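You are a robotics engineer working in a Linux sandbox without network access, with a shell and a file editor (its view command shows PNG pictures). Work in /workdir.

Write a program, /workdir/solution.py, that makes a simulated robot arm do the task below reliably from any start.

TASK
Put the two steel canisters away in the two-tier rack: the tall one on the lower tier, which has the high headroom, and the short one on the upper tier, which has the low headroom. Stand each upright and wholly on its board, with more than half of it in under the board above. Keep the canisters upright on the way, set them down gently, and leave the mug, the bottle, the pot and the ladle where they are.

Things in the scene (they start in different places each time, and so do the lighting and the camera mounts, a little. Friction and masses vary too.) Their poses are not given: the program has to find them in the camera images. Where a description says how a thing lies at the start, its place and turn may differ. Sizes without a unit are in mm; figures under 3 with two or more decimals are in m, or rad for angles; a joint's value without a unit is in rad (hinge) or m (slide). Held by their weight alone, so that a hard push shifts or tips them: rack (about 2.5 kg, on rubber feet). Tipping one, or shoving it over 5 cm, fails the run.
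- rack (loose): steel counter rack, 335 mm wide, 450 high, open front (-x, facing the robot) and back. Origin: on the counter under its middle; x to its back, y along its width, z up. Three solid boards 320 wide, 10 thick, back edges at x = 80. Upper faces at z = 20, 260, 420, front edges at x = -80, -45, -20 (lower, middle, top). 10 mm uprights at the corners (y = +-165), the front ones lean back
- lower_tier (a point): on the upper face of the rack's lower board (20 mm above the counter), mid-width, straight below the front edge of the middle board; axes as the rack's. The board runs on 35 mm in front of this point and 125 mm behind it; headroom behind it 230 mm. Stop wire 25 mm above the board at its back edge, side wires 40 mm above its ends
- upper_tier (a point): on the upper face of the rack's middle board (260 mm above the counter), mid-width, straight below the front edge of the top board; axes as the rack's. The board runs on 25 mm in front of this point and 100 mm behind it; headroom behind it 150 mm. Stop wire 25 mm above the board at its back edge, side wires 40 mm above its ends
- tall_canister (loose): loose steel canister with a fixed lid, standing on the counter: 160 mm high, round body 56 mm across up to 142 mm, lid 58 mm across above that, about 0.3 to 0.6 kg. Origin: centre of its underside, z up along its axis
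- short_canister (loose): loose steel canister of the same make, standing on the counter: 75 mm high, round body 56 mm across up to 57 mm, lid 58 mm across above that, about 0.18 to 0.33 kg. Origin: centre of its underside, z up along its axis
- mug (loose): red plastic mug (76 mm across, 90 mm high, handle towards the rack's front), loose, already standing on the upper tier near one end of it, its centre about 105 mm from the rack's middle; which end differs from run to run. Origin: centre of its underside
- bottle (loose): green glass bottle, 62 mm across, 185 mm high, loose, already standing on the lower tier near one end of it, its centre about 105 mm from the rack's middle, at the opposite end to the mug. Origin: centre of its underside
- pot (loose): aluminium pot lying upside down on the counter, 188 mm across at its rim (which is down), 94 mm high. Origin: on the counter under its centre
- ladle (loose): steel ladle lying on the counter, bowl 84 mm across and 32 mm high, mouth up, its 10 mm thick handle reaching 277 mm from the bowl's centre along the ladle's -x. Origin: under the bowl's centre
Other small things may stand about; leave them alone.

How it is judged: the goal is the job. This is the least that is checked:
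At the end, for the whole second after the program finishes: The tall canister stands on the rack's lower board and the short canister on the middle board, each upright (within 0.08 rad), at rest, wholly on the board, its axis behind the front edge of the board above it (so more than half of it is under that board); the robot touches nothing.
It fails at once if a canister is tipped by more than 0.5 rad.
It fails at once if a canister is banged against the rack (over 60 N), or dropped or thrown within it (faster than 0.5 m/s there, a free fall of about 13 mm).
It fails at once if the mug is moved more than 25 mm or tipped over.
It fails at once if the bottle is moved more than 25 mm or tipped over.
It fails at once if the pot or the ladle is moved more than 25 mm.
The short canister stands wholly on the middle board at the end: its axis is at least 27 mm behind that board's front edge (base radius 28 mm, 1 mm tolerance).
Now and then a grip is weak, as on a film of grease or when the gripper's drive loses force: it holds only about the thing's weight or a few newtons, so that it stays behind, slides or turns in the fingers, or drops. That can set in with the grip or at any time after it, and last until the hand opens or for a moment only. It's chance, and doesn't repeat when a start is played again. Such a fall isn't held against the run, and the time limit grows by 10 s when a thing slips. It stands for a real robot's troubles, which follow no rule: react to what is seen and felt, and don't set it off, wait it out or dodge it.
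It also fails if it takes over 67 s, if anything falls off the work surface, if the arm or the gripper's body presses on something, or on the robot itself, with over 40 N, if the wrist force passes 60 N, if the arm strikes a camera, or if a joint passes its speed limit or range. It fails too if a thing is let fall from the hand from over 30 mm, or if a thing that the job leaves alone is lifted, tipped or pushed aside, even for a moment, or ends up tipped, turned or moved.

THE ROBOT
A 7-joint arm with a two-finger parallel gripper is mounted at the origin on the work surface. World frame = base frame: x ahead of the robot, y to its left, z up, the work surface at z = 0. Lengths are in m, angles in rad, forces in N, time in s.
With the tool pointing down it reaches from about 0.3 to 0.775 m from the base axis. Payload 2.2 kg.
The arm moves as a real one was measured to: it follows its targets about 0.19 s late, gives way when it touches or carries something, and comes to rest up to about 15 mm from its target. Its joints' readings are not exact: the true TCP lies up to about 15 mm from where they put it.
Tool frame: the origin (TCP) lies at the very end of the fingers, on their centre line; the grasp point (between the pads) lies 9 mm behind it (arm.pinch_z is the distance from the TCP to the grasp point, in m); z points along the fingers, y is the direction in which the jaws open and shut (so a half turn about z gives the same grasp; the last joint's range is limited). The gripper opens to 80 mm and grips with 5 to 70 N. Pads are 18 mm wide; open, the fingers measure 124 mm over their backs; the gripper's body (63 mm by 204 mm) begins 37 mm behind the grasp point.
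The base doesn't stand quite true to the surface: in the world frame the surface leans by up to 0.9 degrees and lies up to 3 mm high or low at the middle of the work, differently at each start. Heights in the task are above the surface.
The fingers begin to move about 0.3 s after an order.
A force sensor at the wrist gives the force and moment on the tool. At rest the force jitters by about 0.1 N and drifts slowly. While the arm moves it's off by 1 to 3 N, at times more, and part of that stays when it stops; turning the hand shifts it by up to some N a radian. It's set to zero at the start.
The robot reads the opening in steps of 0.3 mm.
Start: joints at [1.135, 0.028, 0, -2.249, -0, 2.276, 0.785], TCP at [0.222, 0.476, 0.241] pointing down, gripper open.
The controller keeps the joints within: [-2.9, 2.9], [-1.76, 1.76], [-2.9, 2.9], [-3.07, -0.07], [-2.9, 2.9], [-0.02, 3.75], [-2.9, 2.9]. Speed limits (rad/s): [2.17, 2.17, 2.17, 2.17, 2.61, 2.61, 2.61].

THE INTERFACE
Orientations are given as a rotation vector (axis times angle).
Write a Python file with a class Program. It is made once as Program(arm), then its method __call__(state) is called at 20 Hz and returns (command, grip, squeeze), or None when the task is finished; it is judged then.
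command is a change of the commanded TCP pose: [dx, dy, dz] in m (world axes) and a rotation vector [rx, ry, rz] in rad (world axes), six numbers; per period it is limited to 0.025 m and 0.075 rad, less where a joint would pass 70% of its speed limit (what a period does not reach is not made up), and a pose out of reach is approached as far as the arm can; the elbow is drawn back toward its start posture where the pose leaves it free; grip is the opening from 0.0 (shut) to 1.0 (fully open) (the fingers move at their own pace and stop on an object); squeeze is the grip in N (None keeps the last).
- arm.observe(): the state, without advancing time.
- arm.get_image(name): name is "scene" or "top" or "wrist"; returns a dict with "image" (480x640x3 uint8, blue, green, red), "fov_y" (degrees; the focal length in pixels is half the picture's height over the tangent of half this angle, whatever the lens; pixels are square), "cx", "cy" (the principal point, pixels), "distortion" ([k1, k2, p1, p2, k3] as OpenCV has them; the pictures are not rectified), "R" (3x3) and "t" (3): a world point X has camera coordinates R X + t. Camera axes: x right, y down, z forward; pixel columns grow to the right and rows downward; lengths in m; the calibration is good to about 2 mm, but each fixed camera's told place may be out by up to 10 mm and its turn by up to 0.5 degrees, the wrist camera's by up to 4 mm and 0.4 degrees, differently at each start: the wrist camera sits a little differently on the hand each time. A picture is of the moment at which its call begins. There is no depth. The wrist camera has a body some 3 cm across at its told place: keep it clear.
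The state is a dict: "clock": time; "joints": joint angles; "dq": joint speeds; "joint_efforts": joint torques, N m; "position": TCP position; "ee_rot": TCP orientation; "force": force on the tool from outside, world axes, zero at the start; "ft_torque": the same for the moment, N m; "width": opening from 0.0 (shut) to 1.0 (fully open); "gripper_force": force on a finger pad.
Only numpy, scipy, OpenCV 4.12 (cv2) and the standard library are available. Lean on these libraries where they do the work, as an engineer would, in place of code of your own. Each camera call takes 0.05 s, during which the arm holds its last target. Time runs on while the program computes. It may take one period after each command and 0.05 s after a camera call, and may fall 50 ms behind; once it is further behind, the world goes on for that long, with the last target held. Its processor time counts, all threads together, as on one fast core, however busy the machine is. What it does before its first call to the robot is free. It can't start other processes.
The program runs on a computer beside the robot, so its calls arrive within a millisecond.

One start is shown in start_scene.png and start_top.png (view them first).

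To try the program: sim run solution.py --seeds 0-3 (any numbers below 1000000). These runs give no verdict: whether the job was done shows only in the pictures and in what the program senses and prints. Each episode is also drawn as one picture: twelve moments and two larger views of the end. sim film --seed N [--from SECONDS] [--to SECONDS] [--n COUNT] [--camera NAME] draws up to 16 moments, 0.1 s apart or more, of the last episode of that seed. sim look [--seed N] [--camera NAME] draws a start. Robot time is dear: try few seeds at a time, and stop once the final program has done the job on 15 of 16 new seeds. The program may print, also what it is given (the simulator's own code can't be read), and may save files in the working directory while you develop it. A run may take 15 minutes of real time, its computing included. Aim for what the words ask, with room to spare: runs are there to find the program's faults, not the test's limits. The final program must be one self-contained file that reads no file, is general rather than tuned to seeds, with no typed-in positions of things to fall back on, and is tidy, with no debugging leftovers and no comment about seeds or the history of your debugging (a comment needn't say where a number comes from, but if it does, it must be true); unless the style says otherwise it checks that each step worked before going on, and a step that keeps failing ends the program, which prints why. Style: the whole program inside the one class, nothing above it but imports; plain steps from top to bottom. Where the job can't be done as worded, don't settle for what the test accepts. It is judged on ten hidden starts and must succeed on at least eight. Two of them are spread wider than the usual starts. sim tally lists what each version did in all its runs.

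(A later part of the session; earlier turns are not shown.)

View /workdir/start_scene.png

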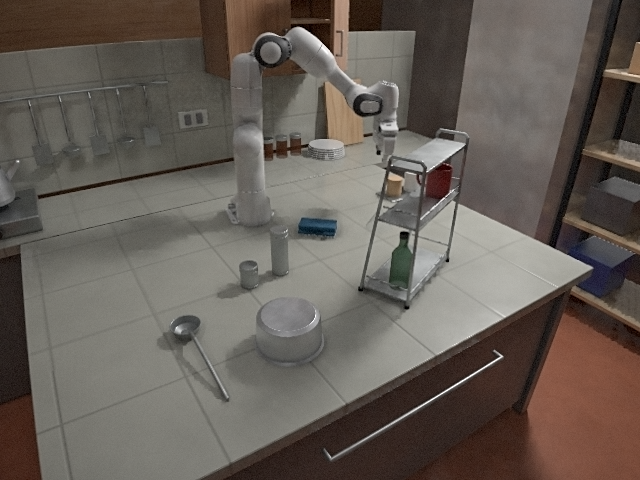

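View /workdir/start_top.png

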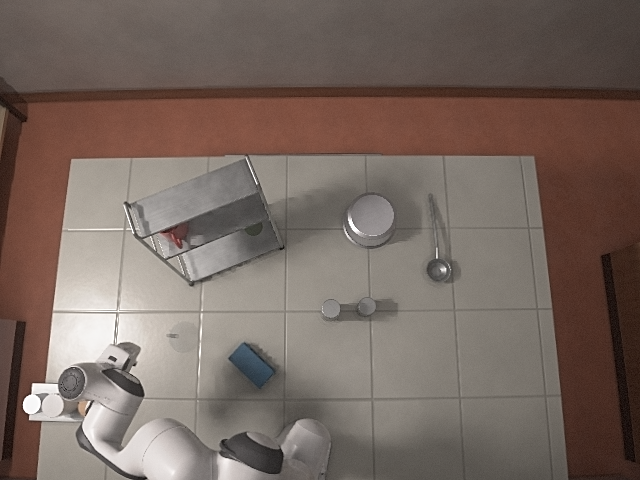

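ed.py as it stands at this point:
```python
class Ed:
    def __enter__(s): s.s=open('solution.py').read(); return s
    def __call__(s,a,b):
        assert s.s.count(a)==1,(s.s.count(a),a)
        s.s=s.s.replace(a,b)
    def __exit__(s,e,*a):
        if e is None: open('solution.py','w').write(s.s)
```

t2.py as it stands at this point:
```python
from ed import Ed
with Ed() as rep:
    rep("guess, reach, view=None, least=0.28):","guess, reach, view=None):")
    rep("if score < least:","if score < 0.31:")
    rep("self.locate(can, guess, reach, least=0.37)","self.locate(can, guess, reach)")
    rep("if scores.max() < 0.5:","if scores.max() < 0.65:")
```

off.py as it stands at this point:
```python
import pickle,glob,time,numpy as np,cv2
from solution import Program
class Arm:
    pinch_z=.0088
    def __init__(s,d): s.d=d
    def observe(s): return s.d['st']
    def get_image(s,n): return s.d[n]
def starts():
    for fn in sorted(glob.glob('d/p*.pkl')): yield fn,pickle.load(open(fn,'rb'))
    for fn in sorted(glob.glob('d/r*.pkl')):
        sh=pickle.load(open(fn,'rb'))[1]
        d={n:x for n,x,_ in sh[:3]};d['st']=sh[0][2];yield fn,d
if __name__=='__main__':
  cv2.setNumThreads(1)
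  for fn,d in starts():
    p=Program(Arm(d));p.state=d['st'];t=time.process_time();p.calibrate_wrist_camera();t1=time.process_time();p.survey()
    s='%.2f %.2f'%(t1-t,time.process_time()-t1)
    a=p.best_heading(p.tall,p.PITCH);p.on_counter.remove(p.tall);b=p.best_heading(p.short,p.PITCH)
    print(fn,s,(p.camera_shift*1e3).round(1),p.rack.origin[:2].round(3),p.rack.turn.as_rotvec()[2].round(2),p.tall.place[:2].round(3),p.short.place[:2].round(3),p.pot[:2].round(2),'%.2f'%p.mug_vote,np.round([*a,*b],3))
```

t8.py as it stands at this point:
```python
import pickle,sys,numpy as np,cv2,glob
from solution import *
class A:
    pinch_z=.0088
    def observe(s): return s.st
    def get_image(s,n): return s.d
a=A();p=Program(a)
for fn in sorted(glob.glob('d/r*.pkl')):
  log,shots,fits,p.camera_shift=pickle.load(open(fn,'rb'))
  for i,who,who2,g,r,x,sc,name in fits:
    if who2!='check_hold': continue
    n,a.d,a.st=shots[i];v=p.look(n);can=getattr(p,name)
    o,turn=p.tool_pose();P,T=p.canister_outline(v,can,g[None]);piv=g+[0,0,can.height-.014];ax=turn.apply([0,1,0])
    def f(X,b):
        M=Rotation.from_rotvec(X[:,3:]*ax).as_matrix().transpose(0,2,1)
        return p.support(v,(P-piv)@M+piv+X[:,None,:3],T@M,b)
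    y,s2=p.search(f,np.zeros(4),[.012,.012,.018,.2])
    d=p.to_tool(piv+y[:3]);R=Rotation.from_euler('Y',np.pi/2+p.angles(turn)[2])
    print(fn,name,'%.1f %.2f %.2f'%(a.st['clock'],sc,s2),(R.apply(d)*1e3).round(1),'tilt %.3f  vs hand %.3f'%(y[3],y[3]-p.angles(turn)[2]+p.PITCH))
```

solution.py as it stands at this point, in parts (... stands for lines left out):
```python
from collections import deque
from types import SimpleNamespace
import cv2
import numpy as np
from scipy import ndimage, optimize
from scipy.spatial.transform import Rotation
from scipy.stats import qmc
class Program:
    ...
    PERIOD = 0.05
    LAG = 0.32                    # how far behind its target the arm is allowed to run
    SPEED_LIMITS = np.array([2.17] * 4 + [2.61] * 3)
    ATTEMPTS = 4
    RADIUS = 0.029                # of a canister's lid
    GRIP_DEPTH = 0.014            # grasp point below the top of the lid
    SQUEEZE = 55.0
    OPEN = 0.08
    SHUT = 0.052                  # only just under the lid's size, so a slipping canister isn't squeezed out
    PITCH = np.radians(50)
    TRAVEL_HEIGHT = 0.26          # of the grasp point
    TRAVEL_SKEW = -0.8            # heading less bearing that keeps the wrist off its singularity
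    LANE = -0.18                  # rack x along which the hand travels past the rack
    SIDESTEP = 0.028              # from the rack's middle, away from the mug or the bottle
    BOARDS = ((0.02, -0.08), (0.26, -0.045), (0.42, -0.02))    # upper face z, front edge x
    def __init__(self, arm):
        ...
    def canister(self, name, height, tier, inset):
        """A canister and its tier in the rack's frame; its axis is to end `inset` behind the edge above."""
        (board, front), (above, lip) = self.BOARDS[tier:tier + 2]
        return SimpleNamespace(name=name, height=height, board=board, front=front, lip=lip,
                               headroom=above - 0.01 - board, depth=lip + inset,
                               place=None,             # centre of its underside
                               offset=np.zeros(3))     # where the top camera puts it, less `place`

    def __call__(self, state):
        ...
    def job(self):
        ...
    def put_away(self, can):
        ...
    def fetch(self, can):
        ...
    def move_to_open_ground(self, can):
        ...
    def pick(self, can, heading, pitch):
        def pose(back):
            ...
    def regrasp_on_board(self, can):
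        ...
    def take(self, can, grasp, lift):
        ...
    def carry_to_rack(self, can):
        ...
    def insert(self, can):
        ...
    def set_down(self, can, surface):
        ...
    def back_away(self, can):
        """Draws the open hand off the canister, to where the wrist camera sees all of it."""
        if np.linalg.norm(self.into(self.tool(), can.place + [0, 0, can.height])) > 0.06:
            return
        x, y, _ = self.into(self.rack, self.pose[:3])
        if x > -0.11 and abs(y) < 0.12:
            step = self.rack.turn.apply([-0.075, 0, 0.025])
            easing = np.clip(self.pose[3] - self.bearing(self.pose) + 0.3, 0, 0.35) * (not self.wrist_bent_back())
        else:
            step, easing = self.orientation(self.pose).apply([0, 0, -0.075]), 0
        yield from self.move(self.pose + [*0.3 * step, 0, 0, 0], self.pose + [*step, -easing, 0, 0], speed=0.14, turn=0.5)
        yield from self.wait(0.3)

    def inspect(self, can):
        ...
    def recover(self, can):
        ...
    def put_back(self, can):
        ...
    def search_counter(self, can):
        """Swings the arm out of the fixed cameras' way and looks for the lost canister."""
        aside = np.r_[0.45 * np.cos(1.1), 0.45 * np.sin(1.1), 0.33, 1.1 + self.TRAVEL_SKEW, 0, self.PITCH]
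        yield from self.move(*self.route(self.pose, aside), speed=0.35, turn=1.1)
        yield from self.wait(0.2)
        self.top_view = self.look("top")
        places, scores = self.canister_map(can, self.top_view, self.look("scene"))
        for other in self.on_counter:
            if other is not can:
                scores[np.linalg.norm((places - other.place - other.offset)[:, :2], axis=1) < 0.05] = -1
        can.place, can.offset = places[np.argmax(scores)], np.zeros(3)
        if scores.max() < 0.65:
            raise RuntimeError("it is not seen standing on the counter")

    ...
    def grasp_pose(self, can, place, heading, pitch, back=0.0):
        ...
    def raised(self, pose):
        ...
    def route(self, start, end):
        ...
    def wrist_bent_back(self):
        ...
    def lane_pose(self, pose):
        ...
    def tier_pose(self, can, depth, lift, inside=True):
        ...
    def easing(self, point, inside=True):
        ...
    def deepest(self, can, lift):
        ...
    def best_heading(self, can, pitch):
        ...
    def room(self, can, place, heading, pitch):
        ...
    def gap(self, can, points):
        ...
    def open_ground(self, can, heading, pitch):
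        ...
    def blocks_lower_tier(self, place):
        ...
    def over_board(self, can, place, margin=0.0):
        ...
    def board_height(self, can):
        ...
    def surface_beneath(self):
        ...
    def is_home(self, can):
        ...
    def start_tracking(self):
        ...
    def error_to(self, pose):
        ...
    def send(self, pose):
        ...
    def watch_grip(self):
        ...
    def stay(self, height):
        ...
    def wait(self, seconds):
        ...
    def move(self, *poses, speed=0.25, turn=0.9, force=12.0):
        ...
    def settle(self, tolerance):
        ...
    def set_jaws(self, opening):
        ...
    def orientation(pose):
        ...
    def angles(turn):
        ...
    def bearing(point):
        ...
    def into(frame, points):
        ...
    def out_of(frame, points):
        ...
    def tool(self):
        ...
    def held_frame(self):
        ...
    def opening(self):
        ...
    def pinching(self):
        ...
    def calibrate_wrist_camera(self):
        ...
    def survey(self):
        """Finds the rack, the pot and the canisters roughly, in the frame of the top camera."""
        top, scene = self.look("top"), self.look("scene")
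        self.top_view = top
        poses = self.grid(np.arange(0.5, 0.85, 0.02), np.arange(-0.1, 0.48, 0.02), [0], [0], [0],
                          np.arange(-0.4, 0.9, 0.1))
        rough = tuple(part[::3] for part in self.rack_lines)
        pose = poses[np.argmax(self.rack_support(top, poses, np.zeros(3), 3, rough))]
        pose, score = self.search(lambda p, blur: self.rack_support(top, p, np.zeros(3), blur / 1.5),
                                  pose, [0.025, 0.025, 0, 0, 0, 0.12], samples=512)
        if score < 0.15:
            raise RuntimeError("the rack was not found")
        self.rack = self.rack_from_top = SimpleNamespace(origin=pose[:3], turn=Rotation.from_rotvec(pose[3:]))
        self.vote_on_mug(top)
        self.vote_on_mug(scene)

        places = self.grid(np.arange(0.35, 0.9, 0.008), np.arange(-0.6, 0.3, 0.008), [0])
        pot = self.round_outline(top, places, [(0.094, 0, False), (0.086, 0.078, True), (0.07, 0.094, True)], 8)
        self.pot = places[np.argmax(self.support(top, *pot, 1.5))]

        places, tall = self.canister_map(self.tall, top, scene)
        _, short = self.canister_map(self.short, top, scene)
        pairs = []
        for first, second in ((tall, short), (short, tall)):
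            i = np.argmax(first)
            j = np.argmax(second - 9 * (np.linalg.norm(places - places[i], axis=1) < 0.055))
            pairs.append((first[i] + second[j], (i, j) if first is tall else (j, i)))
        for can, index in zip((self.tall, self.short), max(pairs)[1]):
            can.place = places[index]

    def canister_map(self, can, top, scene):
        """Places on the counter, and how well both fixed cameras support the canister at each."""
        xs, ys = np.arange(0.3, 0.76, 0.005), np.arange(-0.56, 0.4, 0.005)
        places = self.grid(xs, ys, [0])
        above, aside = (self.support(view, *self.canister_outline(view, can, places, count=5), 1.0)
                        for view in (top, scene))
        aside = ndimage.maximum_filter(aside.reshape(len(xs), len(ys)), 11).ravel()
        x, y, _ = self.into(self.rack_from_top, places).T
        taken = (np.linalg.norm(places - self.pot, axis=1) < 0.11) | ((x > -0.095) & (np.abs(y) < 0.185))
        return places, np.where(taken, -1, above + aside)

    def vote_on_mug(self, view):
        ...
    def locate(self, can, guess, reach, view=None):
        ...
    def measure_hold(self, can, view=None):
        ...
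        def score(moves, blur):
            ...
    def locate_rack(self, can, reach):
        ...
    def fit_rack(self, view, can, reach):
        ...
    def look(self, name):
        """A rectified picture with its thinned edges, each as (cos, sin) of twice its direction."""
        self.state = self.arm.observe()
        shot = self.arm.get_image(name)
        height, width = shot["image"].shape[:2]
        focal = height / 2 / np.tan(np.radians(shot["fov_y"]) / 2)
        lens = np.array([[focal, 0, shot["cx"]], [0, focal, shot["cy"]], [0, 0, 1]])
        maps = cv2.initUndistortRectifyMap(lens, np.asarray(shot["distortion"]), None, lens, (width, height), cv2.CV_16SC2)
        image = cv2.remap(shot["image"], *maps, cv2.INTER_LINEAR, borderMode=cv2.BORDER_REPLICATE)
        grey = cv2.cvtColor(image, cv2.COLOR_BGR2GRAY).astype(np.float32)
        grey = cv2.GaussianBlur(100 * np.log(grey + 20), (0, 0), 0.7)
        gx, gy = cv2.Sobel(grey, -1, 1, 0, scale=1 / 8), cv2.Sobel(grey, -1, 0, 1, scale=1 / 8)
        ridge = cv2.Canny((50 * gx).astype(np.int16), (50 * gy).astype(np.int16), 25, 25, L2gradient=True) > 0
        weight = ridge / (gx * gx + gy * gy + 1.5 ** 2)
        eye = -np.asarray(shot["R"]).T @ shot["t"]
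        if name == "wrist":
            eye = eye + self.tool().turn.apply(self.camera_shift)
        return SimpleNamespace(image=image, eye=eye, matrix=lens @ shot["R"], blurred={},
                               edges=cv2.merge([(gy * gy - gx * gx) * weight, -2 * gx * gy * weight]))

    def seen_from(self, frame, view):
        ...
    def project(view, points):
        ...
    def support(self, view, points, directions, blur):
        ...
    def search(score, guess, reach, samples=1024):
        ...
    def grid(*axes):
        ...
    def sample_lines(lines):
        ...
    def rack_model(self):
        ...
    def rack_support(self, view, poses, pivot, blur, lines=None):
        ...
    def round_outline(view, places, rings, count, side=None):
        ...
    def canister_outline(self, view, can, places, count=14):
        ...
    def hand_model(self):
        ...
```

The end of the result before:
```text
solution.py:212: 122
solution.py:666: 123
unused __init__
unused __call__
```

```bash
cd /workdir && cat > t2.py <<'E'
from ed import Ed
with Ed() as rep:
    rep('''self.pose + [*step, -easing, 0, 0], speed=0.14, turn=0.5)''','''self.pose + [*step, -easing, 0, 0],
                             speed=0.14, turn=0.5)''')
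    rep('''np.asarray(shot["distortion"]), None, lens, (width, height), cv2.CV_16SC2)''','''np.asarray(shot["distortion"]), None, lens,
                                           (width, height), cv2.CV_16SC2)''')
E
python3 t2.py; sim run solution.py --seeds 100-105
```

```text
seed 100: ran (36.21 s, 1.36 s of it while the program computed)
  peaks (forces smoothed over 0.04 s; joint_speed as a share of its limit): {'wrist_N': 4.43, 'joint_speed': 0.69}
  printed:
    17.4 s, tall canister: stands 20 mm behind the edge above.
    34.8 s, short canister: stands 18 mm behind the edge above.
    Both canisters are put away.
seed 101: ran (45.54 s, 1.44 s of it while the program computed)
  peaks (forces smoothed over 0.04 s; joint_speed as a share of its limit): {'wrist_N': 6.22, 'joint_speed': 0.7}
  printed:
    11.1 s, tall canister: moved 7 mm in the jaws.
    16.5 s, tall canister: it stands only -3 mm behind the edge above.
    23.9 s, tall canister: stands 12 mm behind the edge above.
    44.2 s, short canister: stands 21 mm behind the edge above.
    Both canisters are put away.
seed 102: ran (35.24 s, 1.34 s of it while the program computed)
  peaks (forces smoothed over 0.04 s; joint_speed as a share of its limit): {'wrist_N': 5.29, 'joint_speed': 0.47}
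  printed:
    18.3 s, tall canister: stands 14 mm behind the edge above.
    33.8 s, short canister: stands 20 mm behind the edge above.
    Both canisters are put away.
seed 103: ran (46.36 s, 1.76 s of it while the program computed)
  peaks (forces smoothed over 0.04 s; joint_speed as a share of its limit): {'wrist_N': 4.11, 'joint_speed': 0.62}
  printed:
    18.7 s, tall canister: stands 15 mm behind the edge above.
    22.5 s, short canister: it is not standing where it was expected.
    45.0 s, short canister: stands 19 mm behind the edge above.
    Both canisters are put away.
seed 104: ran (35.62 s, 1.32 s of it while the program computed)
  peaks (forces smoothed over 0.04 s; joint_speed as a share of its limit): {'wrist_N': 6.01, 'joint_speed': 0.47}
  printed:
    16.6 s, tall canister: stands 17 mm behind the edge above.
    34.2 s, short canister: stands 21 mm behind the edge above.
    Both canisters are put away.
seed 105: ran (34.22 s, 1.17 s of it while the program computed)
  peaks (forces smoothed over 0.04 s; joint_speed as a share of its limit): {'wrist_N': 5.67, 'joint_speed': 0.59}
  printed:
    17.3 s, tall canister: stands 16 mm behind the edge above.
    32.8 s, short canister: stands 19 mm behind the edge above.
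    Both canisters are put away.
seed 100 drawn, picture: /workdir/pics/film_41_100.png
seed 101 drawn, picture: /workdir/pics/film_41_101.png
seed 102 drawn, picture: /workdir/pics/film_41_102.png
seed 103 drawn, picture: /workdir/pics/film_41_103.png
seed 104 drawn, picture: /workdir/pics/film_41_104.png
seed 105 drawn, picture: /workdir/pics/film_41_105.png
6 run
```

View /workdir/pics/film_41_101.png

View /workdir/pics/film_41_103.png

```bash
cd /workdir && sim tally | tail -3
```

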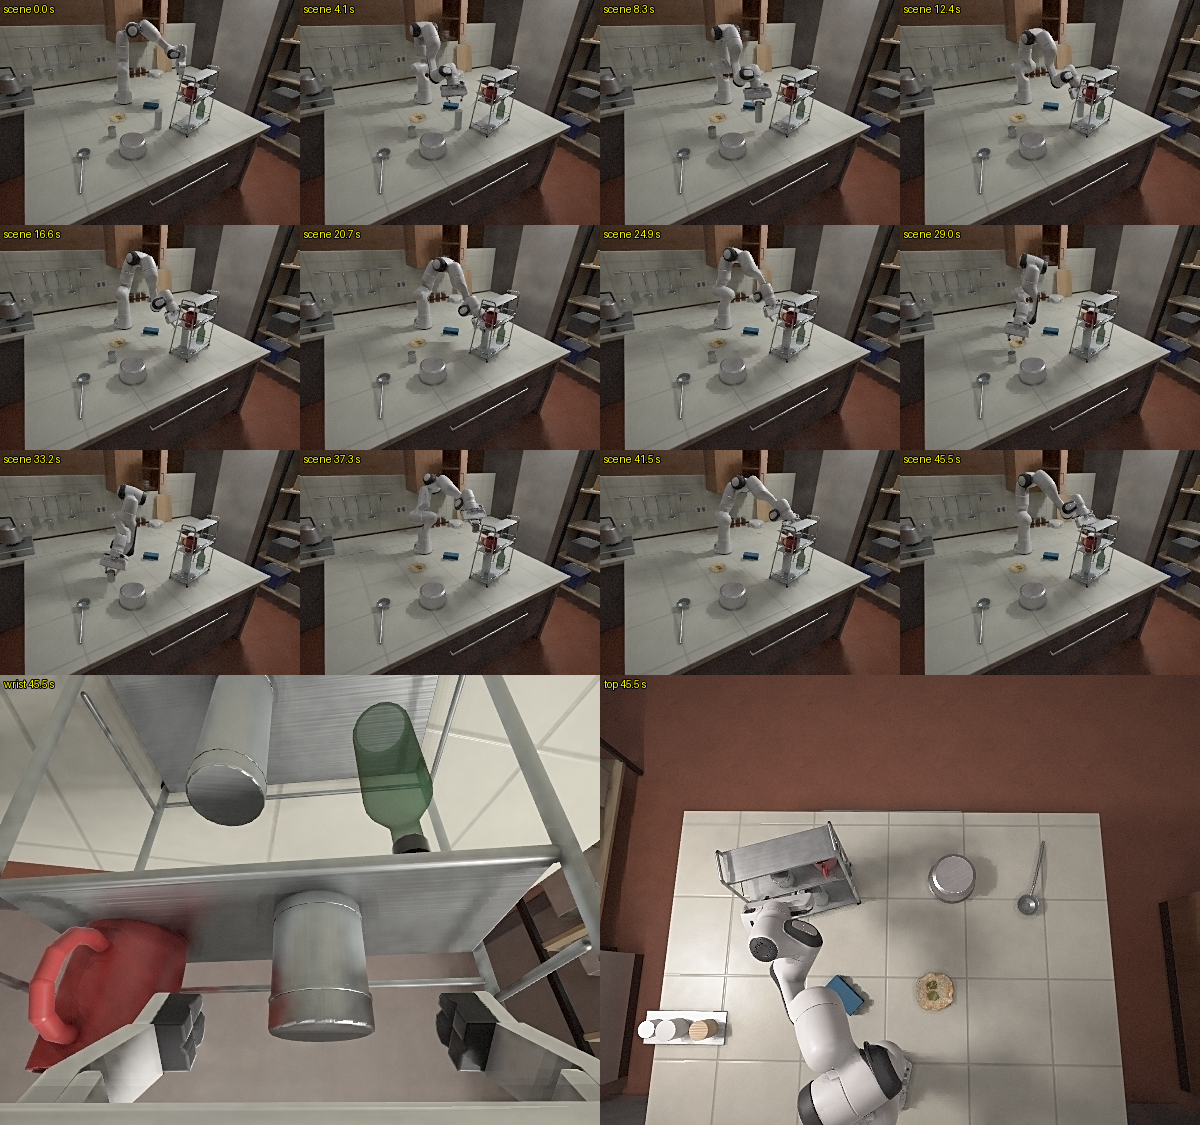

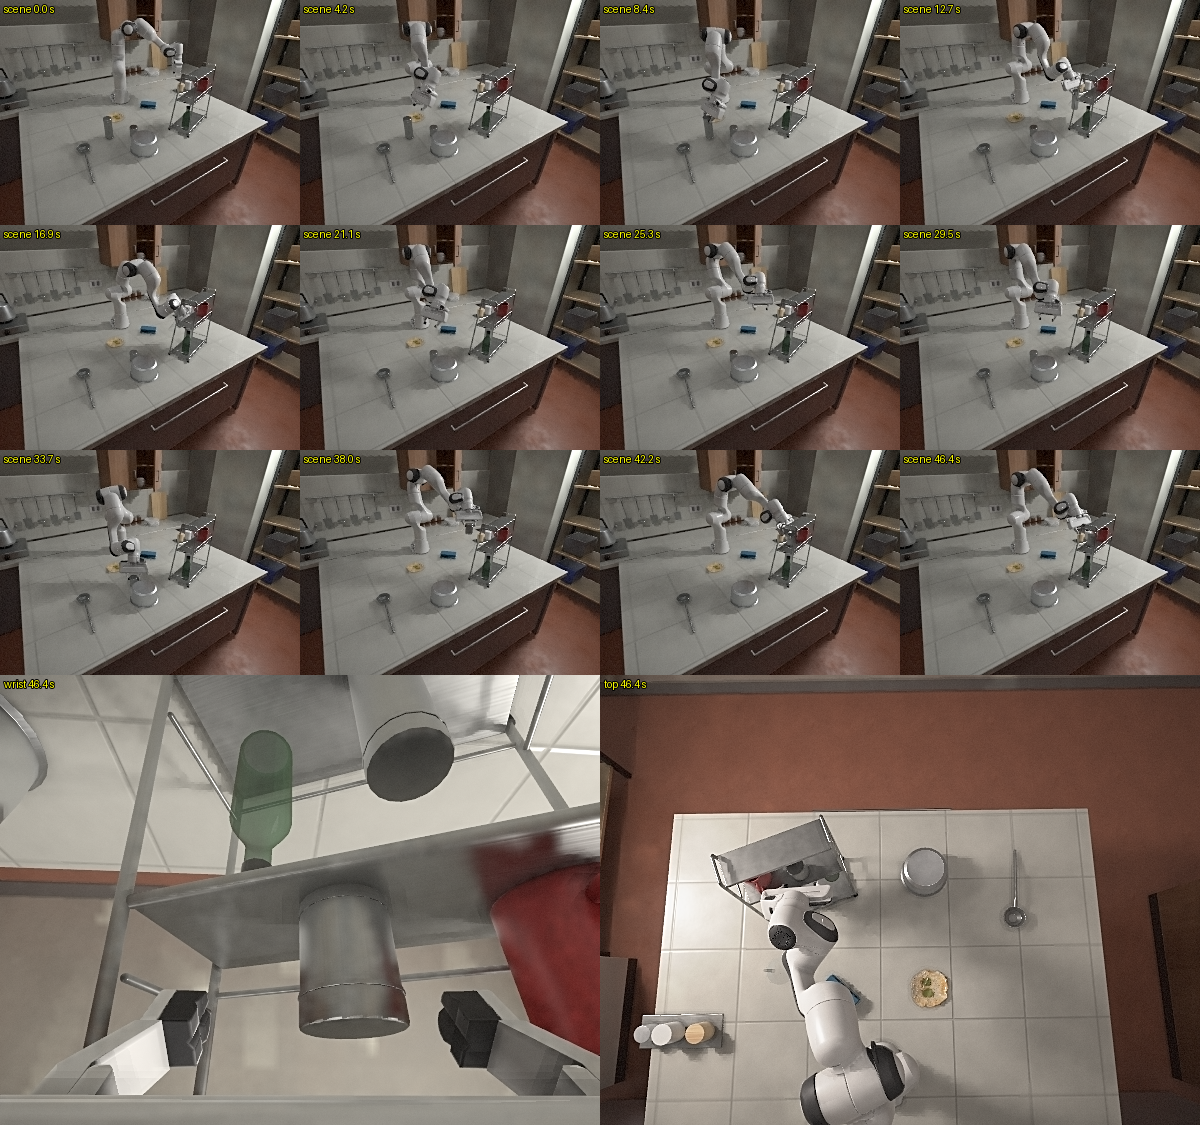

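```text
version 12, dev.py: 1 runs, on seeds 20; peak wrist force 4 N, highest fall 4 mm, largest shift of a thing to be left alone 0 mm
version 13, dev.py: 1 runs, on seeds 20; peak wrist force 4 N, highest fall 4 mm, largest shift of a thing to be left alone 0 mm
version 14, solution.py as it stands: 6 runs, on seeds 100-105; peak wrist force 6 N, highest fall 0 mm, largest shift of a thing to be left alone 0 mm
```

```bash
cd /workdir && cat probe.py; ls d | head -50 | tr '\n' ' '
```

```text
import numpy as np, pickle, os, glob
class Program:
    def __init__(s, arm):
        s.arm=arm
    def __call__(s, st):
        d={n:s.arm.get_image(n) for n in ('top','scene','wrist')}
        d['st']=st
        n=len(glob.glob('/workdir/d/p*.pkl'))
        pickle.dump(d,open('/workdir/d/p%02d.pkl'%n,'wb'))
        if n==0:
          print(st, s.arm.pinch_z, dir(s.arm))
          for k in ('top','scene','wrist'):
            print(k,{a:b for a,b in d[k].items() if a!='image'}, -np.array(d[k]['R']).T@d[k]['t'])
        return None
e00.pkl p00.pkl p01.pkl p02.pkl p03.pkl p04.pkl p05.pkl p06.pkl p07.pkl r000.pkl r001.pkl r002.pkl r003.pkl r004.pkl r005.pkl r006.pkl r007.pkl r008.pkl r009.pkl r010.pkl r011.pkl r012.pkl r013.pkl r014.pkl r015.pkl r016.pkl r017.pkl r018.pkl r019.pkl r020.pkl r021.pkl r022.pkl r023.pkl r024.pkl r025.pkl
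```

```bash
cd /workdir && sim run probe.py --seeds 103 >/dev/null; cat > t5.py <<'E'
from off import *
import sys
d=pickle.load(open('d/p08.pkl','rb'))
p=Program(Arm(d));p.state=d['st'];p.survey()
top,sc=p.look('top'),p.look('scene');print(p.pot,p.tall.place,p.short.place)
ims=[top.image.copy(),sc.image.copy()]
for c,col in ((p.tall,(0,255,0)),(p.short,(0,0,255))):
    pl,s=p.canister_map(c,top,sc);a=p.support(top,*p.canister_outline(top,c,pl,count=5),1.)
    for k in range(4):
        i=s.argmax();print(c.name,pl[i],'%.2f top %.2f'%(s[i],a[i]))
        if k<3:
          for v,im in zip((top,sc),ims):
            for u in p.project(v,p.canister_outline(v,c,pl[i:i+1],5)[0][0]): im[int(u[1]+.5),int(u[0]+.5)]=col
        s[np.linalg.norm(pl-pl[i],axis=1)<.05]=-1
cv2.imwrite('a.png',cv2.resize(np.hstack([ims[0][100:420,200:520],ims[1][170:400,170:490].repeat(1,0)[np.linspace(0,229,320).astype(int)]]),None,fx=2.6,fy=2.6,interpolation=cv2.INTER_CUBIC))
E
python3 t5.py
```

View /workdir/a.png

```text
[ 0.71  -0.152  0.   ] [ 0.435 -0.335  0.   ] [ 0.49 -0.32  0.  ]
tall [ 0.475 -0.305  0.   ] 0.73 top 0.35
tall [ 0.435 -0.335  0.   ] 0.59 top 0.26
tall [ 0.535 -0.135  0.   ] 0.51 top 0.42
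tall [0.44 0.32 0.  ] 0.48 top 0.30
short [ 0.49 -0.32  0.  ] 0.79 top 0.44
short [ 0.445 -0.35   0.   ] 0.75 top 0.41
short [ 0.55  -0.145  0.   ] 0.64 top 0.50
short [ 0.445 -0.285  0.   ] 0.59 top 0.25
```

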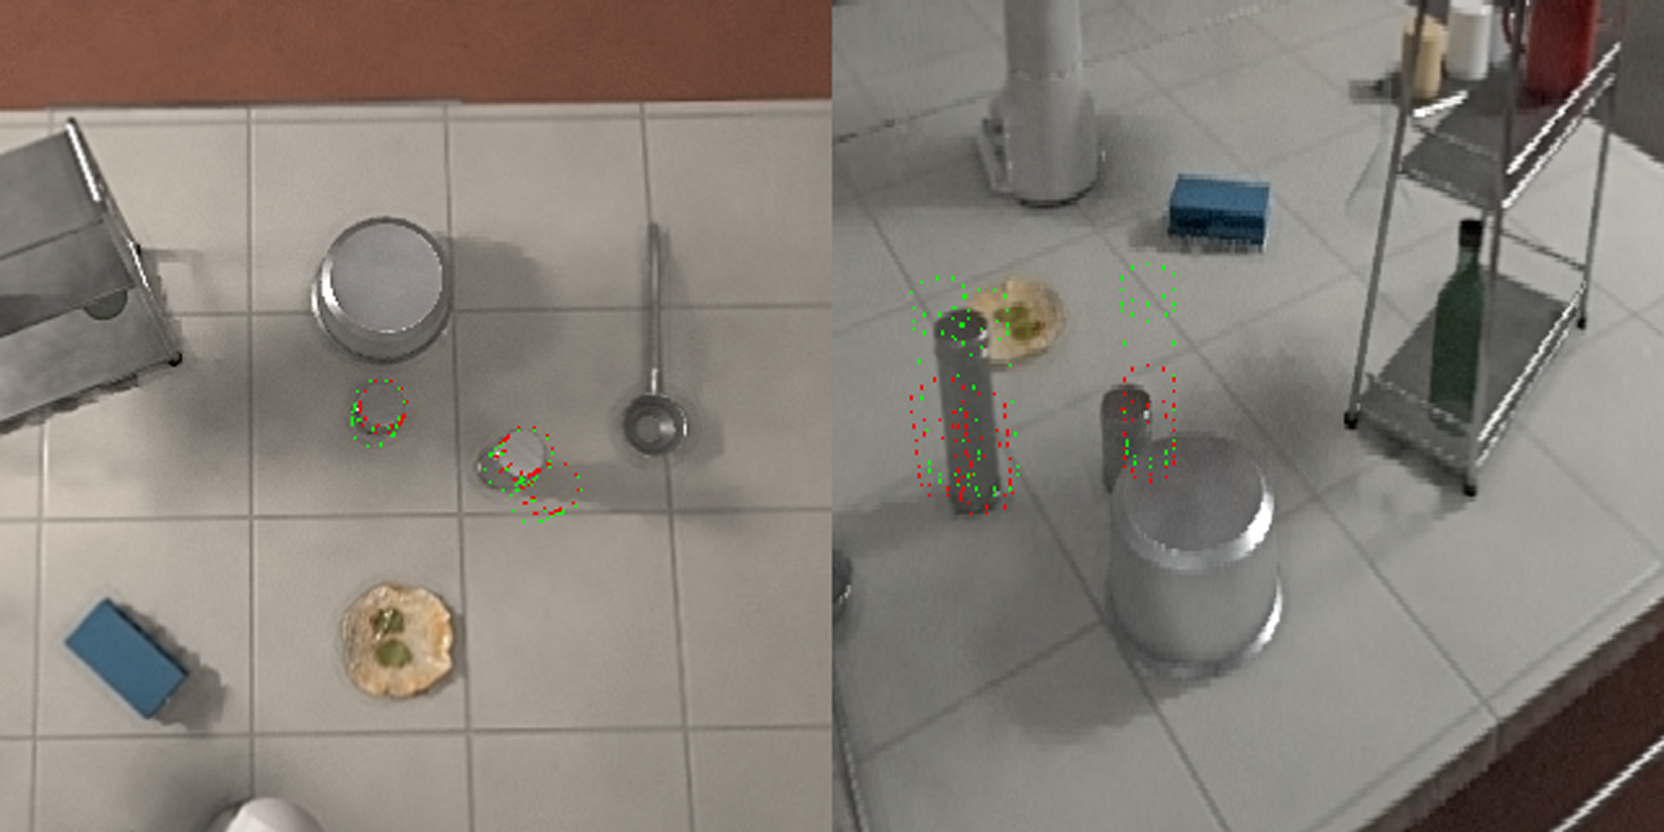

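```bash
cd /workdir && sim run probe.py --seeds 200-223 | tail -1; cat > t6.py <<'E'
from off import *
cv2.setNumThreads(1)
seen=set();tiles=[]
for fn,d in starts():
    p=Program(Arm(d));p.state=d['st'];p.survey()
    k=tuple(p.rack.origin.round(2))+tuple(p.pot.round(2))
    if k in seen: continue
    seen.add(k)
    top,sc=p.look('top'),p.look('scene')
    pl,t=p.canister_map(p.tall,top,sc);_,s=p.canister_map(p.short,top,sc)
    D=lambda i:np.linalg.norm(pl-pl[i],axis=1)
    i=t.argmax();j=(s-9*(D(i)<.08)).argmax()
    t2=(t-9*(D(i)<.08)).max();s2=(s-9*(D(i)<.08)-9*(D(j)<.06)).max()
    print(fn,'tall %.2f next %.2f | short %.2f next %.2f | dist %.3f | moved %.3f %.3f'%(t[i],t2,s[j],s2,D(i)[j],np.linalg.norm(pl[i]-p.tall.place),np.linalg.norm(pl[j]-p.short.place)),p.rack.origin[:2].round(2),'%.2f'%p.mug_vote)
    im=top.image.copy()
    for c,k,col in((p.tall,i,(0,255,0)),(p.short,j,(0,0,255))):
        for u in p.project(top,p.canister_outline(top,c,pl[k:k+1],5)[0][0]): cv2.circle(im,(int(u[0]+.5),int(u[1]+.5)),1,col,-1)
    for u in p.project(top,p.out_of(p.rack,p.rack_lines[0])): im[int(u[1]+.5),int(u[0]+.5)]=(255,0,255)
    cv2.circle(im,tuple(p.project(top,p.pot).astype(int)),3,(255,0,0),-1)
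    if fn>='d/p08' and fn<'d/r': tiles.append(im[110:370,100:500])
cv2.imwrite('a.png',np.vstack([np.hstack(tiles[i:i+5]) for i in range(0,25,5)]))
E
python3 t6.py
```

View /workdir/a.png

```text
24 run
d/p00.pkl tall 0.80 next 0.61 | short 0.92 next 0.67 | dist 0.191 | moved 0.000 0.000 [0.68 0.13] -0.33
d/p01.pkl tall 0.80 next 0.50 | short 0.78 next 0.66 | dist 0.148 | moved 0.000 0.000 [0.67 0.26] -0.80
d/p02.pkl tall 0.85 next 0.58 | short 0.97 next 0.64 | dist 0.316 | moved 0.000 0.000 [0.67 0.27] -0.94
d/p03.pkl tall 1.02 next 0.74 | short 0.95 next 0.65 | dist 0.178 | moved 0.000 0.000 [0.65 0.23] -2.00
d/p04.pkl tall 0.93 next 0.59 | short 0.80 next 0.63 | dist 0.176 | moved 0.000 0.000 [0.67 0.2 ] -0.91
d/p05.pkl tall 0.83 next 0.63 | short 0.92 next 0.61 | dist 0.190 | moved 0.000 0.000 [0.63 0.3 ] 1.88
d/p06.pkl tall 0.81 next 0.78 | short 0.79 next 0.69 | dist 0.375 | moved 0.363 0.384 [0.64 0.16] 0.03
d/p07.pkl tall 0.77 next 0.67 | short 0.98 next 0.63 | dist 0.095 | moved 0.000 0.000 [0.66 0.22] -0.37
d/p08.pkl tall 0.73 next 0.51 | short 0.64 next 0.58 | dist 0.177 | moved 0.050 0.185 [0.64 0.3 ] 1.78
d/p09.pkl tall 0.87 next 0.67 | short 1.01 next 0.64 | dist 0.216 | moved 0.000 0.000 [0.67 0.13] 1.56
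d/p10.pkl tall 0.83 next 0.67 | short 0.95 next 0.69 | dist 0.226 | moved 0.000 0.000 [0.67 0.21] -1.90
d/p11.pkl tall 1.00 next 0.76 | short 1.13 next 0.61 | dist 0.150 | moved 0.000 0.000 [0.67 0.12] 1.12
d/p12.pkl tall 0.75 next 0.57 | short 0.79 next 0.57 | dist 0.136 | moved 0.000 0.000 [0.66 0.17] 1.25
d/p13.pkl tall 0.93 next 0.53 | short 0.78 next 0.61 | dist 0.124 | moved 0.000 0.000 [0.61 0.31] 1.03
d/p14.pkl tall 0.74 next 0.56 | short 0.83 next 0.65 | dist 0.119 | moved 0.000 0.000 [0.69 0.07] 1.35
d/p15.pkl tall 1.03 next 0.84 | short 1.20 next 0.66 | dist 0.100 | moved 0.000 0.000 [0.67 0.09] -0.92
d/p16.pkl tall 0.86 next 0.69 | short 1.06 next 0.61 | dist 0.297 | moved 0.000 0.000 [0.57 0.23] -0.03
d/p17.pkl tall 0.99 next 0.64 | short 0.98 next 0.65 | dist 0.405 | moved 0.000 0.000 [0.64 0.3 ] -1.40
d/p18.pkl tall 0.97 next 0.66 | short 0.78 next 0.65 | dist 0.372 | moved 0.000 0.000 [0.68 0.11] -0.18
d/p19.pkl tall 1.00 next 0.75 | short 1.01 next 0.74 | dist 0.114 | moved 0.000 0.000 [0.69 0.19] -0.66
d/p20.pkl tall 0.93 next 0.54 | short 0.86 next 0.64 | dist 0.210 | moved 0.000 0.000 [0.68 0.14] 0.23
d/p21.pkl tall 1.00 next 0.59 | short 0.95 next 0.69 | dist 0.134 | moved 0.000 0.000 [0.62 0.23] -1.43
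d/p22.pkl tall 0.87 next 0.61 | short 0.96 next 0.63 | dist 0.157 | moved 0.000 0.000 [0.62 0.29] -1.06
d/p23.pkl tall 1.01 next 0.70 | short 1.02 next 0.60 | dist 0.169 | moved 0.000 0.000 [0.7 0.1] 1.45
d/p24.pkl tall 0.88 next 0.85 | short 1.15 next 0.64 | dist 0.130 | moved 0.000 0.000 [0.64 0.21] 1.10
d/p25.pkl tall 1.04 next 0.73 | short 0.99 next 0.63 | dist 0.159 | moved 0.000 0.000 [0.62 0.27] -1.73
d/p26.pkl tall 1.01 next 0.64 | short 0.98 next 0.65 | dist 0.308 | moved 0.000 0.000 [0.63 0.11] -0.97
d/p27.pkl tall 0.95 next 0.70 | short 0.97 next 0.74 | dist 0.179 | moved 0.000 0.000 [0.62 0.14] -0.71
d/p28.pkl tall 0.77 next 0.66 | short 1.00 next 0.59 | dist 0.273 | moved 0.000 0.000 [0.64 0.21] -0.72
d/p29.pkl tall 0.93 next 0.66 | short 0.98 next 0.58 | dist 0.344 | moved 0.000 0.000 [0.67 0.17] -0.97
d/p30.pkl tall 0.80 next 0.54 | short 0.78 next 0.52 | dist 0.257 | moved 0.000 0.000 [0.64 0.24] 1.60
d/p31.pkl tall 0.92 next 0.58 | short 0.92 next 0.61 | dist 0.187 | moved 0.000 0.000 [0.58 0.28] 0.97
d/p32.pkl tall 1.04 next 0.68 | short 1.08 next 0.64 | dist 0.266 | moved 0.000 0.000 [0.55 0.31] -1.65
d/r002.pkl tall 0.93 next 0.58 | short 0.81 next 0.60 | dist 0.176 | moved 0.000 0.000 [0.67 0.21] -0.86
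d/r005.pkl tall 0.79 next 0.50 | short 0.77 next 0.66 | dist 0.154 | moved 0.000 0.000 [0.67 0.26] -0.80
d/r011.pkl tall 0.90 next 0.63 | short 0.98 next 0.70 | dist 0.265 | moved 0.000 0.000 [0.67 0.09] 0.00
d/r012.pkl tall 0.81 next 0.63 | short 0.95 next 0.69 | dist 0.185 | moved 0.000 0.000 [0.71 0.1 ] 1.54
d/r013.pkl tall 0.91 next 0.66 | short 0.92 next 0.62 | dist 0.252 | moved 0.000 0.000 [0.62 0.23] 0.14
d/r014.pkl tall 0.78 next 0.65 | short 1.01 next 0.61 | dist 0.097 | moved 0.000 0.000 [0.66 0.22] -0.40
d/r015.pkl tall 0.82 next 0.59 | short 0.77 next 0.61 | dist 0.110 | moved 0.000 0.000 [0.59 0.16] -1.27
d/r016.pkl tall 0.87 next 0.82 | short 0.93 next 0.67 | dist 0.242 | moved 0.235 0.250 [0.62 0.23] -1.48
d/r017.pkl tall 1.06 next 0.65 | short 0.91 next 0.64 | dist 0.182 | moved 0.000 0.000 [0.69 0.14] 0.28
d/r018.pkl tall 0.89 next 0.65 | short 1.09 next 0.62 | dist 0.151 | moved 0.000 0.000 [0.61 0.29] 1.48
d/r019.pkl tall 0.77 next 0.76 | short 1.01 next 0.57 | dist 0.320 | moved 0.000 0.000 [0.71 0.1 ] -1.45
d/r020.pkl tall 0.93 next 0.67 | short 0.85 next 0.67 | dist 0.157 | moved 0.000 0.000 [0.63 0.32] 1.44
d/r021.pkl tall 0.75 next 0.64 | short 1.00 next 0.65 | dist 0.144 | moved 0.000 0.000 [0.64 0.21] 1.18
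d/r022.pkl tall 0.92 next 0.59 | short 0.99 next 0.60 | dist 0.303 | moved 0.000 0.000 [0.62 0.26] 0.35
d/r023.pkl tall 0.88 next 0.48 | short 0.76 next 0.65 | dist 0.190 | moved 0.000 0.000 [0.65 0.23] 1.48
d/r024.pkl tall 0.92 next 0.53 | short 0.97 next 0.58 | dist 0.289 | moved 0.000 0.000 [0.56 0.24] 1.46
```

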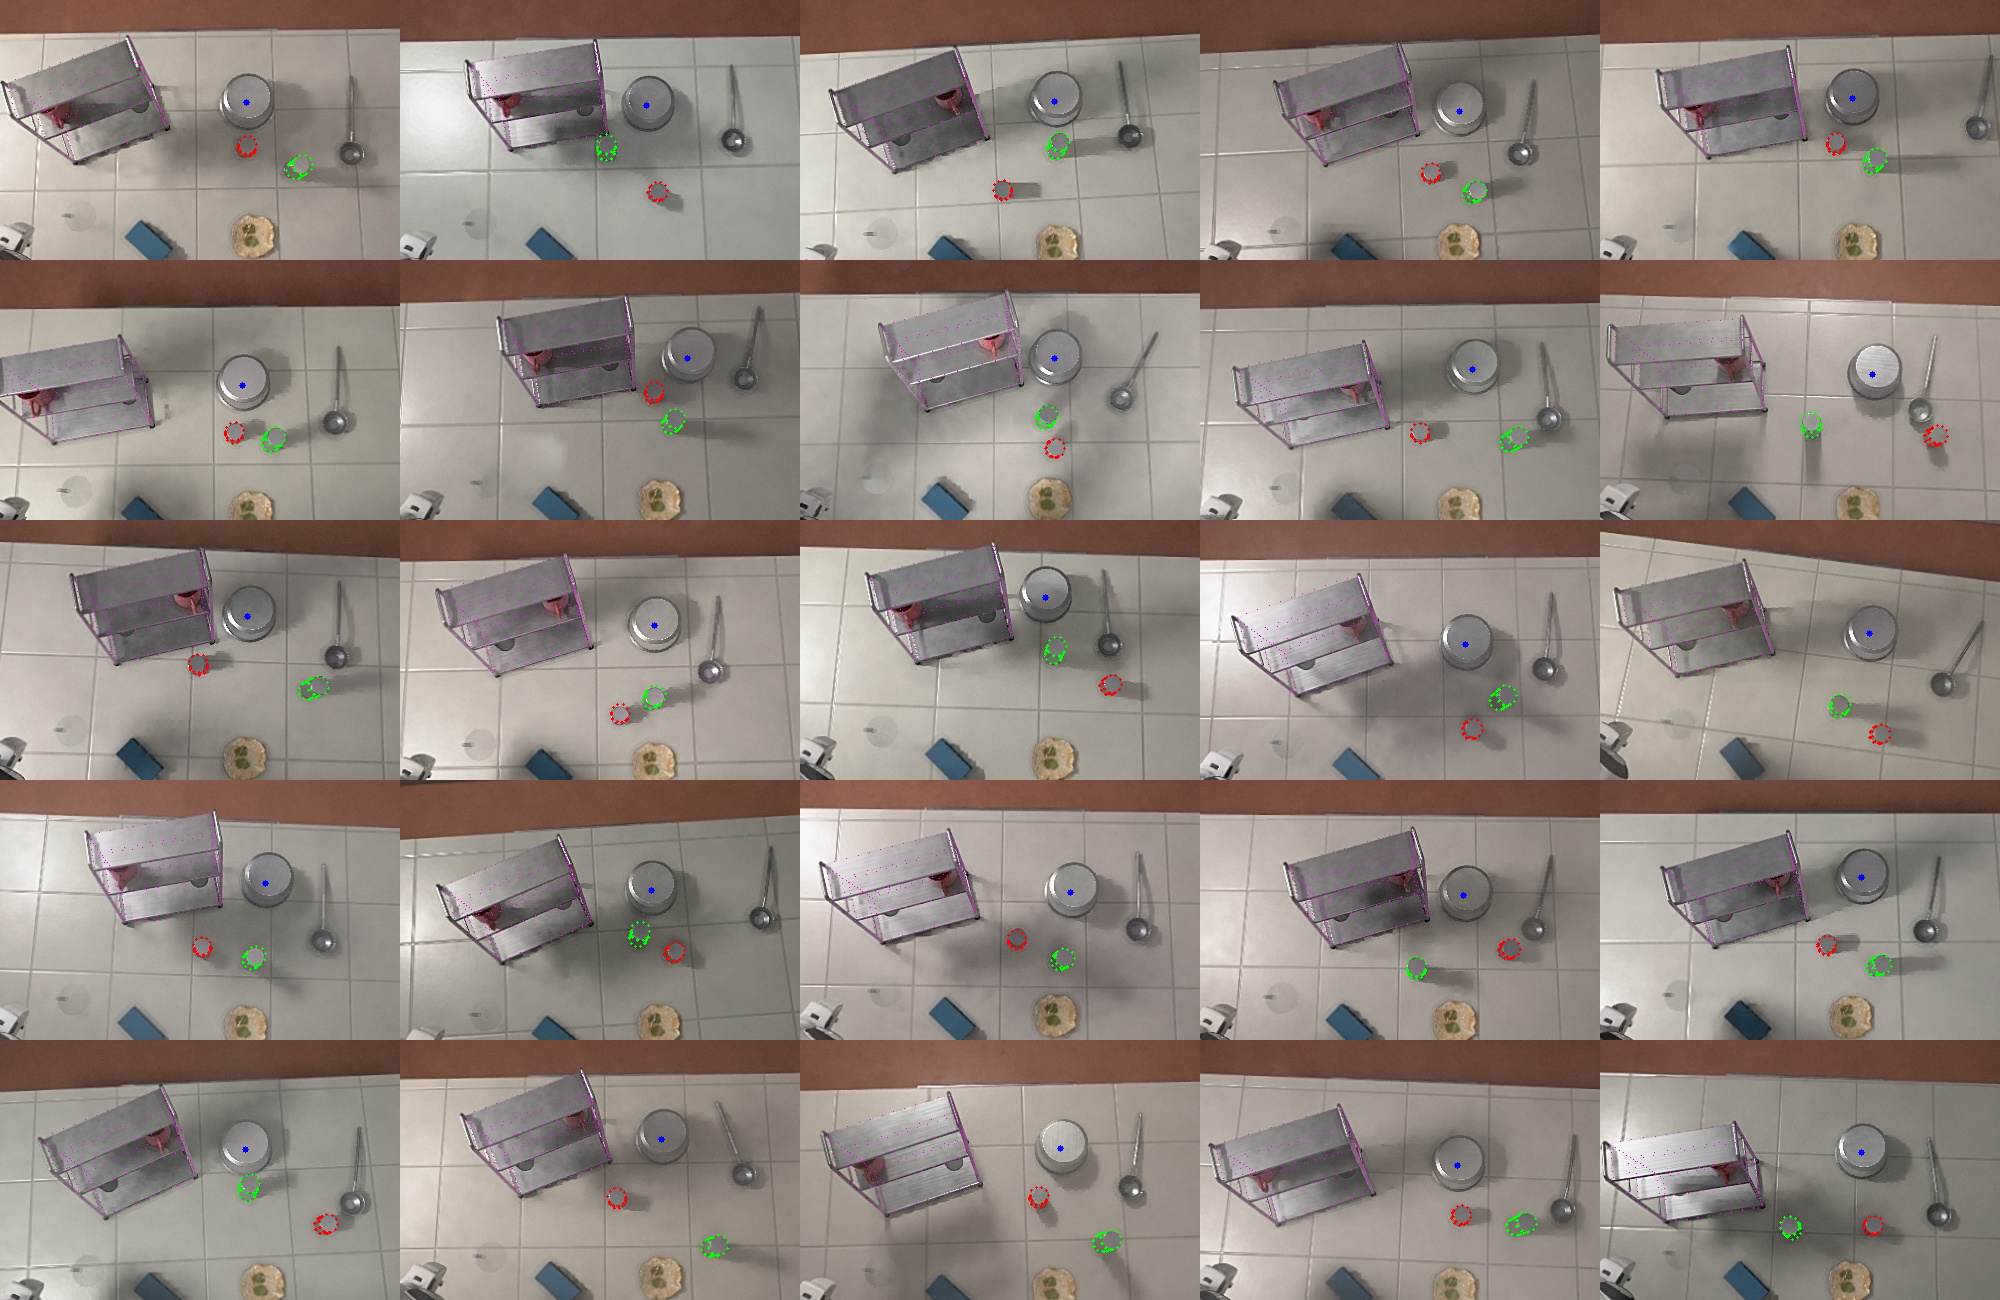

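```bash
cd /workdir && cat > t7.py <<'E'
from off import *
cv2.setNumThreads(1)
seen=set()
for fn,d in starts():
    p=Program(Arm(d));p.state=d['st'];p.survey()
    k=tuple(p.rack.origin.round(2))+tuple(p.pot.round(2))
    if k in seen: continue
    seen.add(k)
    top,sc=p.look('top'),p.look('scene')
    pl,t=p.canister_map(p.tall,top,sc);_,s=p.canister_map(p.short,top,sc)
    D=lambda i:np.linalg.norm(pl-pl[i],axis=1)
    i=t.argmax();j=(s-9*(D(i)<.08)).argmax();j2=s.argmax();i2=(t-9*(D(j2)<.08)).argmax()
    if t[i2]+s[j2]>t[i]+s[j]: i,j=i2,j2
    swap=t[i]+s[j]-t[D(j)<.07].max()-s[D(i)<.07].max()
    k=(s-9*(D(i)<.08)-9*(D(j)<.06)).argmax();a=p.support(top,*p.canister_outline(top,p.short,pl[[j,k]],count=5),1.)
    print(fn,'swap %.2f short %.2f (top %.2f) next %.2f (top %.2f)'%(swap,s[j],a[0],s[k],a[1]),pl[k,:2])
E
python3 t7.py
```

```text
d/p00.pkl swap 0.25 short 0.92 (top 0.56) next 0.67 (top 0.46) [ 0.58  -0.395]
d/p01.pkl swap 0.37 short 0.78 (top 0.28) next 0.66 (top 0.48) [ 0.615 -0.46 ]
d/p02.pkl swap 0.51 short 0.97 (top 0.55) next 0.64 (top 0.35) [0.44  0.035]
d/p03.pkl swap 0.28 short 0.95 (top 0.57) next 0.65 (top 0.30) [ 0.365 -0.155]
d/p04.pkl swap 0.31 short 0.80 (top 0.47) next 0.63 (top 0.49) [ 0.555 -0.47 ]
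d/p05.pkl swap 0.35 short 0.92 (top 0.50) next 0.61 (top 0.44) [ 0.545 -0.44 ]
d/p06.pkl swap 0.32 short 1.14 (top 0.63) next 0.69 (top 0.50) [ 0.59  -0.455]
d/p07.pkl swap 0.38 short 0.98 (top 0.56) next 0.63 (top 0.47) [ 0.61  -0.495]
d/p08.pkl swap 0.07 short 0.64 (top 0.50) next 0.58 (top 0.47) [ 0.515 -0.49 ]
d/p09.pkl swap 0.40 short 1.01 (top 0.51) next 0.64 (top 0.45) [0.695 0.34 ]
d/p10.pkl swap 0.33 short 0.95 (top 0.47) next 0.69 (top 0.47) [ 0.61 -0.45]
d/p11.pkl swap 0.42 short 1.13 (top 0.65) next 0.61 (top 0.40) [0.62  0.355]
d/p12.pkl swap 0.26 short 0.79 (top 0.48) next 0.57 (top 0.40) [0.56 0.37]
d/p13.pkl swap 0.26 short 0.78 (top 0.49) next 0.61 (top 0.41) [ 0.31  -0.175]
d/p14.pkl swap 0.27 short 0.83 (top 0.52) next 0.65 (top 0.43) [ 0.655 -0.49 ]
d/p15.pkl swap 0.47 short 1.20 (top 0.65) next 0.66 (top 0.48) [ 0.57 -0.43]
d/p16.pkl swap 0.37 short 1.06 (top 0.57) next 0.61 (top 0.42) [ 0.505 -0.115]
d/p17.pkl swap 0.54 short 0.98 (top 0.48) next 0.65 (top 0.13) [ 0.44 -0.44]
d/p18.pkl swap 0.25 short 0.78 (top 0.38) next 0.65 (top 0.43) [0.6   0.325]
d/p19.pkl swap 0.33 short 1.01 (top 0.53) next 0.74 (top 0.45) [0.605 0.395]
d/p20.pkl swap 0.45 short 0.86 (top 0.44) next 0.64 (top 0.52) [ 0.625 -0.365]
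d/p21.pkl swap 0.48 short 0.95 (top 0.53) next 0.69 (top 0.48) [0.445 0.34 ]
d/p22.pkl swap 0.34 short 0.96 (top 0.58) next 0.63 (top 0.44) [ 0.56  -0.475]
d/p23.pkl swap 0.31 short 1.02 (top 0.56) next 0.60 (top 0.43) [0.71  0.305]
d/p24.pkl swap 0.36 short 1.15 (top 0.61) next 0.64 (top 0.28) [ 0.42 -0.02]
d/p25.pkl swap 0.36 short 0.99 (top 0.52) next 0.63 (top 0.54) [0.38  0.035]
d/p26.pkl swap 0.48 short 0.98 (top 0.51) next 0.65 (top 0.33) [0.615 0.305]
d/p27.pkl swap 0.39 short 0.97 (top 0.49) next 0.74 (top 0.40) [0.535 0.36 ]
d/p28.pkl swap 0.33 short 1.00 (top 0.57) next 0.59 (top 0.42) [ 0.515 -0.47 ]
d/p29.pkl swap 0.43 short 0.98 (top 0.48) next 0.58 (top 0.49) [ 0.59 -0.46]
d/p30.pkl swap 0.39 short 0.78 (top 0.50) next 0.52 (top 0.37) [ 0.48 -0.17]
d/p31.pkl swap 0.42 short 0.92 (top 0.55) next 0.61 (top 0.30) [ 0.315 -0.315]
d/p32.pkl swap 0.37 short 1.08 (top 0.58) next 0.64 (top 0.51) [ 0.485 -0.46 ]
d/r002.pkl swap 0.34 short 0.81 (top 0.49) next 0.60 (top 0.46) [ 0.56 -0.47]
d/r005.pkl swap 0.34 short 0.77 (top 0.28) next 0.66 (top 0.50) [ 0.61 -0.46]
d/r011.pkl swap 0.39 short 0.98 (top 0.60) next 0.70 (top 0.53) [ 0.575 -0.465]
d/r012.pkl swap 0.42 short 0.95 (top 0.44) next 0.69 (top 0.53) [ 0.64  -0.475]
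d/r013.pkl swap 0.27 short 0.92 (top 0.58) next 0.62 (top 0.49) [ 0.53 -0.47]
d/r014.pkl swap 0.43 short 1.01 (top 0.59) next 0.61 (top 0.47) [ 0.62 -0.49]
d/r015.pkl swap 0.26 short 0.77 (top 0.48) next 0.61 (top 0.38) [0.46 0.04]
d/r016.pkl swap 0.21 short 1.19 (top 0.66) next 0.67 (top 0.53) [ 0.56 -0.44]
d/r017.pkl swap 0.33 short 0.91 (top 0.48) next 0.64 (top 0.43) [0.485 0.045]
d/r018.pkl swap 0.39 short 1.09 (top 0.57) next 0.62 (top 0.49) [ 0.53 -0.46]
d/r019.pkl swap 0.33 short 1.01 (top 0.48) next 0.57 (top 0.22) [0.69 0.35]
d/r020.pkl swap 0.34 short 0.85 (top 0.48) next 0.67 (top 0.34) [ 0.34  -0.115]
d/r021.pkl swap 0.24 short 1.00 (top 0.55) next 0.65 (top 0.24) [ 0.435 -0.22 ]
d/r022.pkl swap 0.40 short 0.99 (top 0.46) next 0.60 (top 0.33) [0.39  0.035]
d/r023.pkl swap 0.35 short 0.76 (top 0.47) next 0.65 (top 0.50) [ 0.605 -0.405]
d/r024.pkl swap 0.47 short 0.97 (top 0.56) next 0.58 (top 0.30) [0.375 0.02 ]
```

```bash
cd /workdir && cat > t2.py <<'E'
from ed import Ed
with Ed() as rep:
    rep('''                               offset=np.zeros(3))     # where the top camera puts it, less `place`
''','''                               offset=np.zeros(3),     # where the top camera puts it, less `place`
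                               missed=[])              # where the wrist camera has looked for it in vain
''')
    rep('''        self.top_view = self.look("top")
        places, scores = self.canister_map(can, self.top_view, self.look("scene"))
        for other in self.on_counter:
            if other is not can:
                scores[np.linalg.norm((places - other.place - other.offset)[:, :2], axis=1) < 0.05] = -1
        can.place, can.offset = places[np.argmax(scores)], np.zeros(3)
        if scores.max() < 0.65:
            raise RuntimeError("it is not seen standing on the counter")
''','''        can.missed.append(can.place + can.offset)
        self.find_canisters(self.look("top"), self.look("scene"))
''')
    rep('''        self.top_view = top
        poses''','''        poses''')
    rep('''
        places, tall = self.canister_map(self.tall, top, scene)
        _, short = self.canister_map(self.short, top, scene)
        pairs = []
        for first, second in ((tall, short), (short, tall)):
            i = np.argmax(first)
            j = np.argmax(second - 9 * (np.linalg.norm(places - places[i], axis=1) < 0.055))
            pairs.append((first[i] + second[j], (i, j) if first is tall else (j, i)))
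        for can, index in zip((self.tall, self.short), max(pairs)[1]):
            can.place = places[index]
''','''        self.find_canisters(top, scene)

    def find_canisters(self, top, scene):
        """Gives the canisters on the counter the best-supported places that lie well apart."""
        self.top_view = top
        maps = [(can, *self.canister_map(can, top, scene)) for can in self.on_counter]
        options = []
        for order in (maps, maps[::-1]):
            picks, free = [], True
            for can, places, scores in order:
                best = np.argmax(np.where(free, scores, -1))
                picks.append((can, places[best], scores[best]))
                free = np.linalg.norm(places - places[best], axis=1) > 0.08
            options.append(picks)
        for can, place, score in max(options, key=lambda picks: sum(score for _, _, score in picks)):
            if score < 0.45:
                raise RuntimeError(f"the {can.name} canister is not seen standing on the counter")
            can.place, can.offset = place, np.zeros(3)
''')
    rep('''        return places, np.where(taken, -1, above + aside)
''','''        misses = sum(np.linalg.norm((places - place)[:, :2], axis=1) < 0.05 for place in can.missed)
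        return places, np.where(taken, -1, above + aside - 0.3 * misses)
''')
E
cp solution.py v14.py; python3 t2.py; cat > t8.py <<'E'
from off import *
import v14
for fn,d in starts():
    p=Program(Arm(d));p.state=d['st'];p.survey();q=v14.Program(Arm(d));q.state=d['st'];q.survey()
    if np.abs(np.r_[p.tall.place-q.tall.place,p.short.place-q.short.place]).max()>0: print(fn,p.tall.place,p.short.place)
p.short.missed.append(p.short.place);print(p.short.place);p.find_canisters(p.look('top'),p.look('scene'));print(p.short.place)
p.on_counter.remove(p.tall);p.find_canisters(p.look('top'),p.look('scene'));print(p.short.place)
E
python3 t8.py
```

```text
d/p08.pkl [ 0.475 -0.305  0.   ] [ 0.55  -0.145  0.   ]
[ 0.445 -0.37   0.   ]
[ 0.445 -0.37   0.   ]
[ 0.5  -0.09  0.  ]
```

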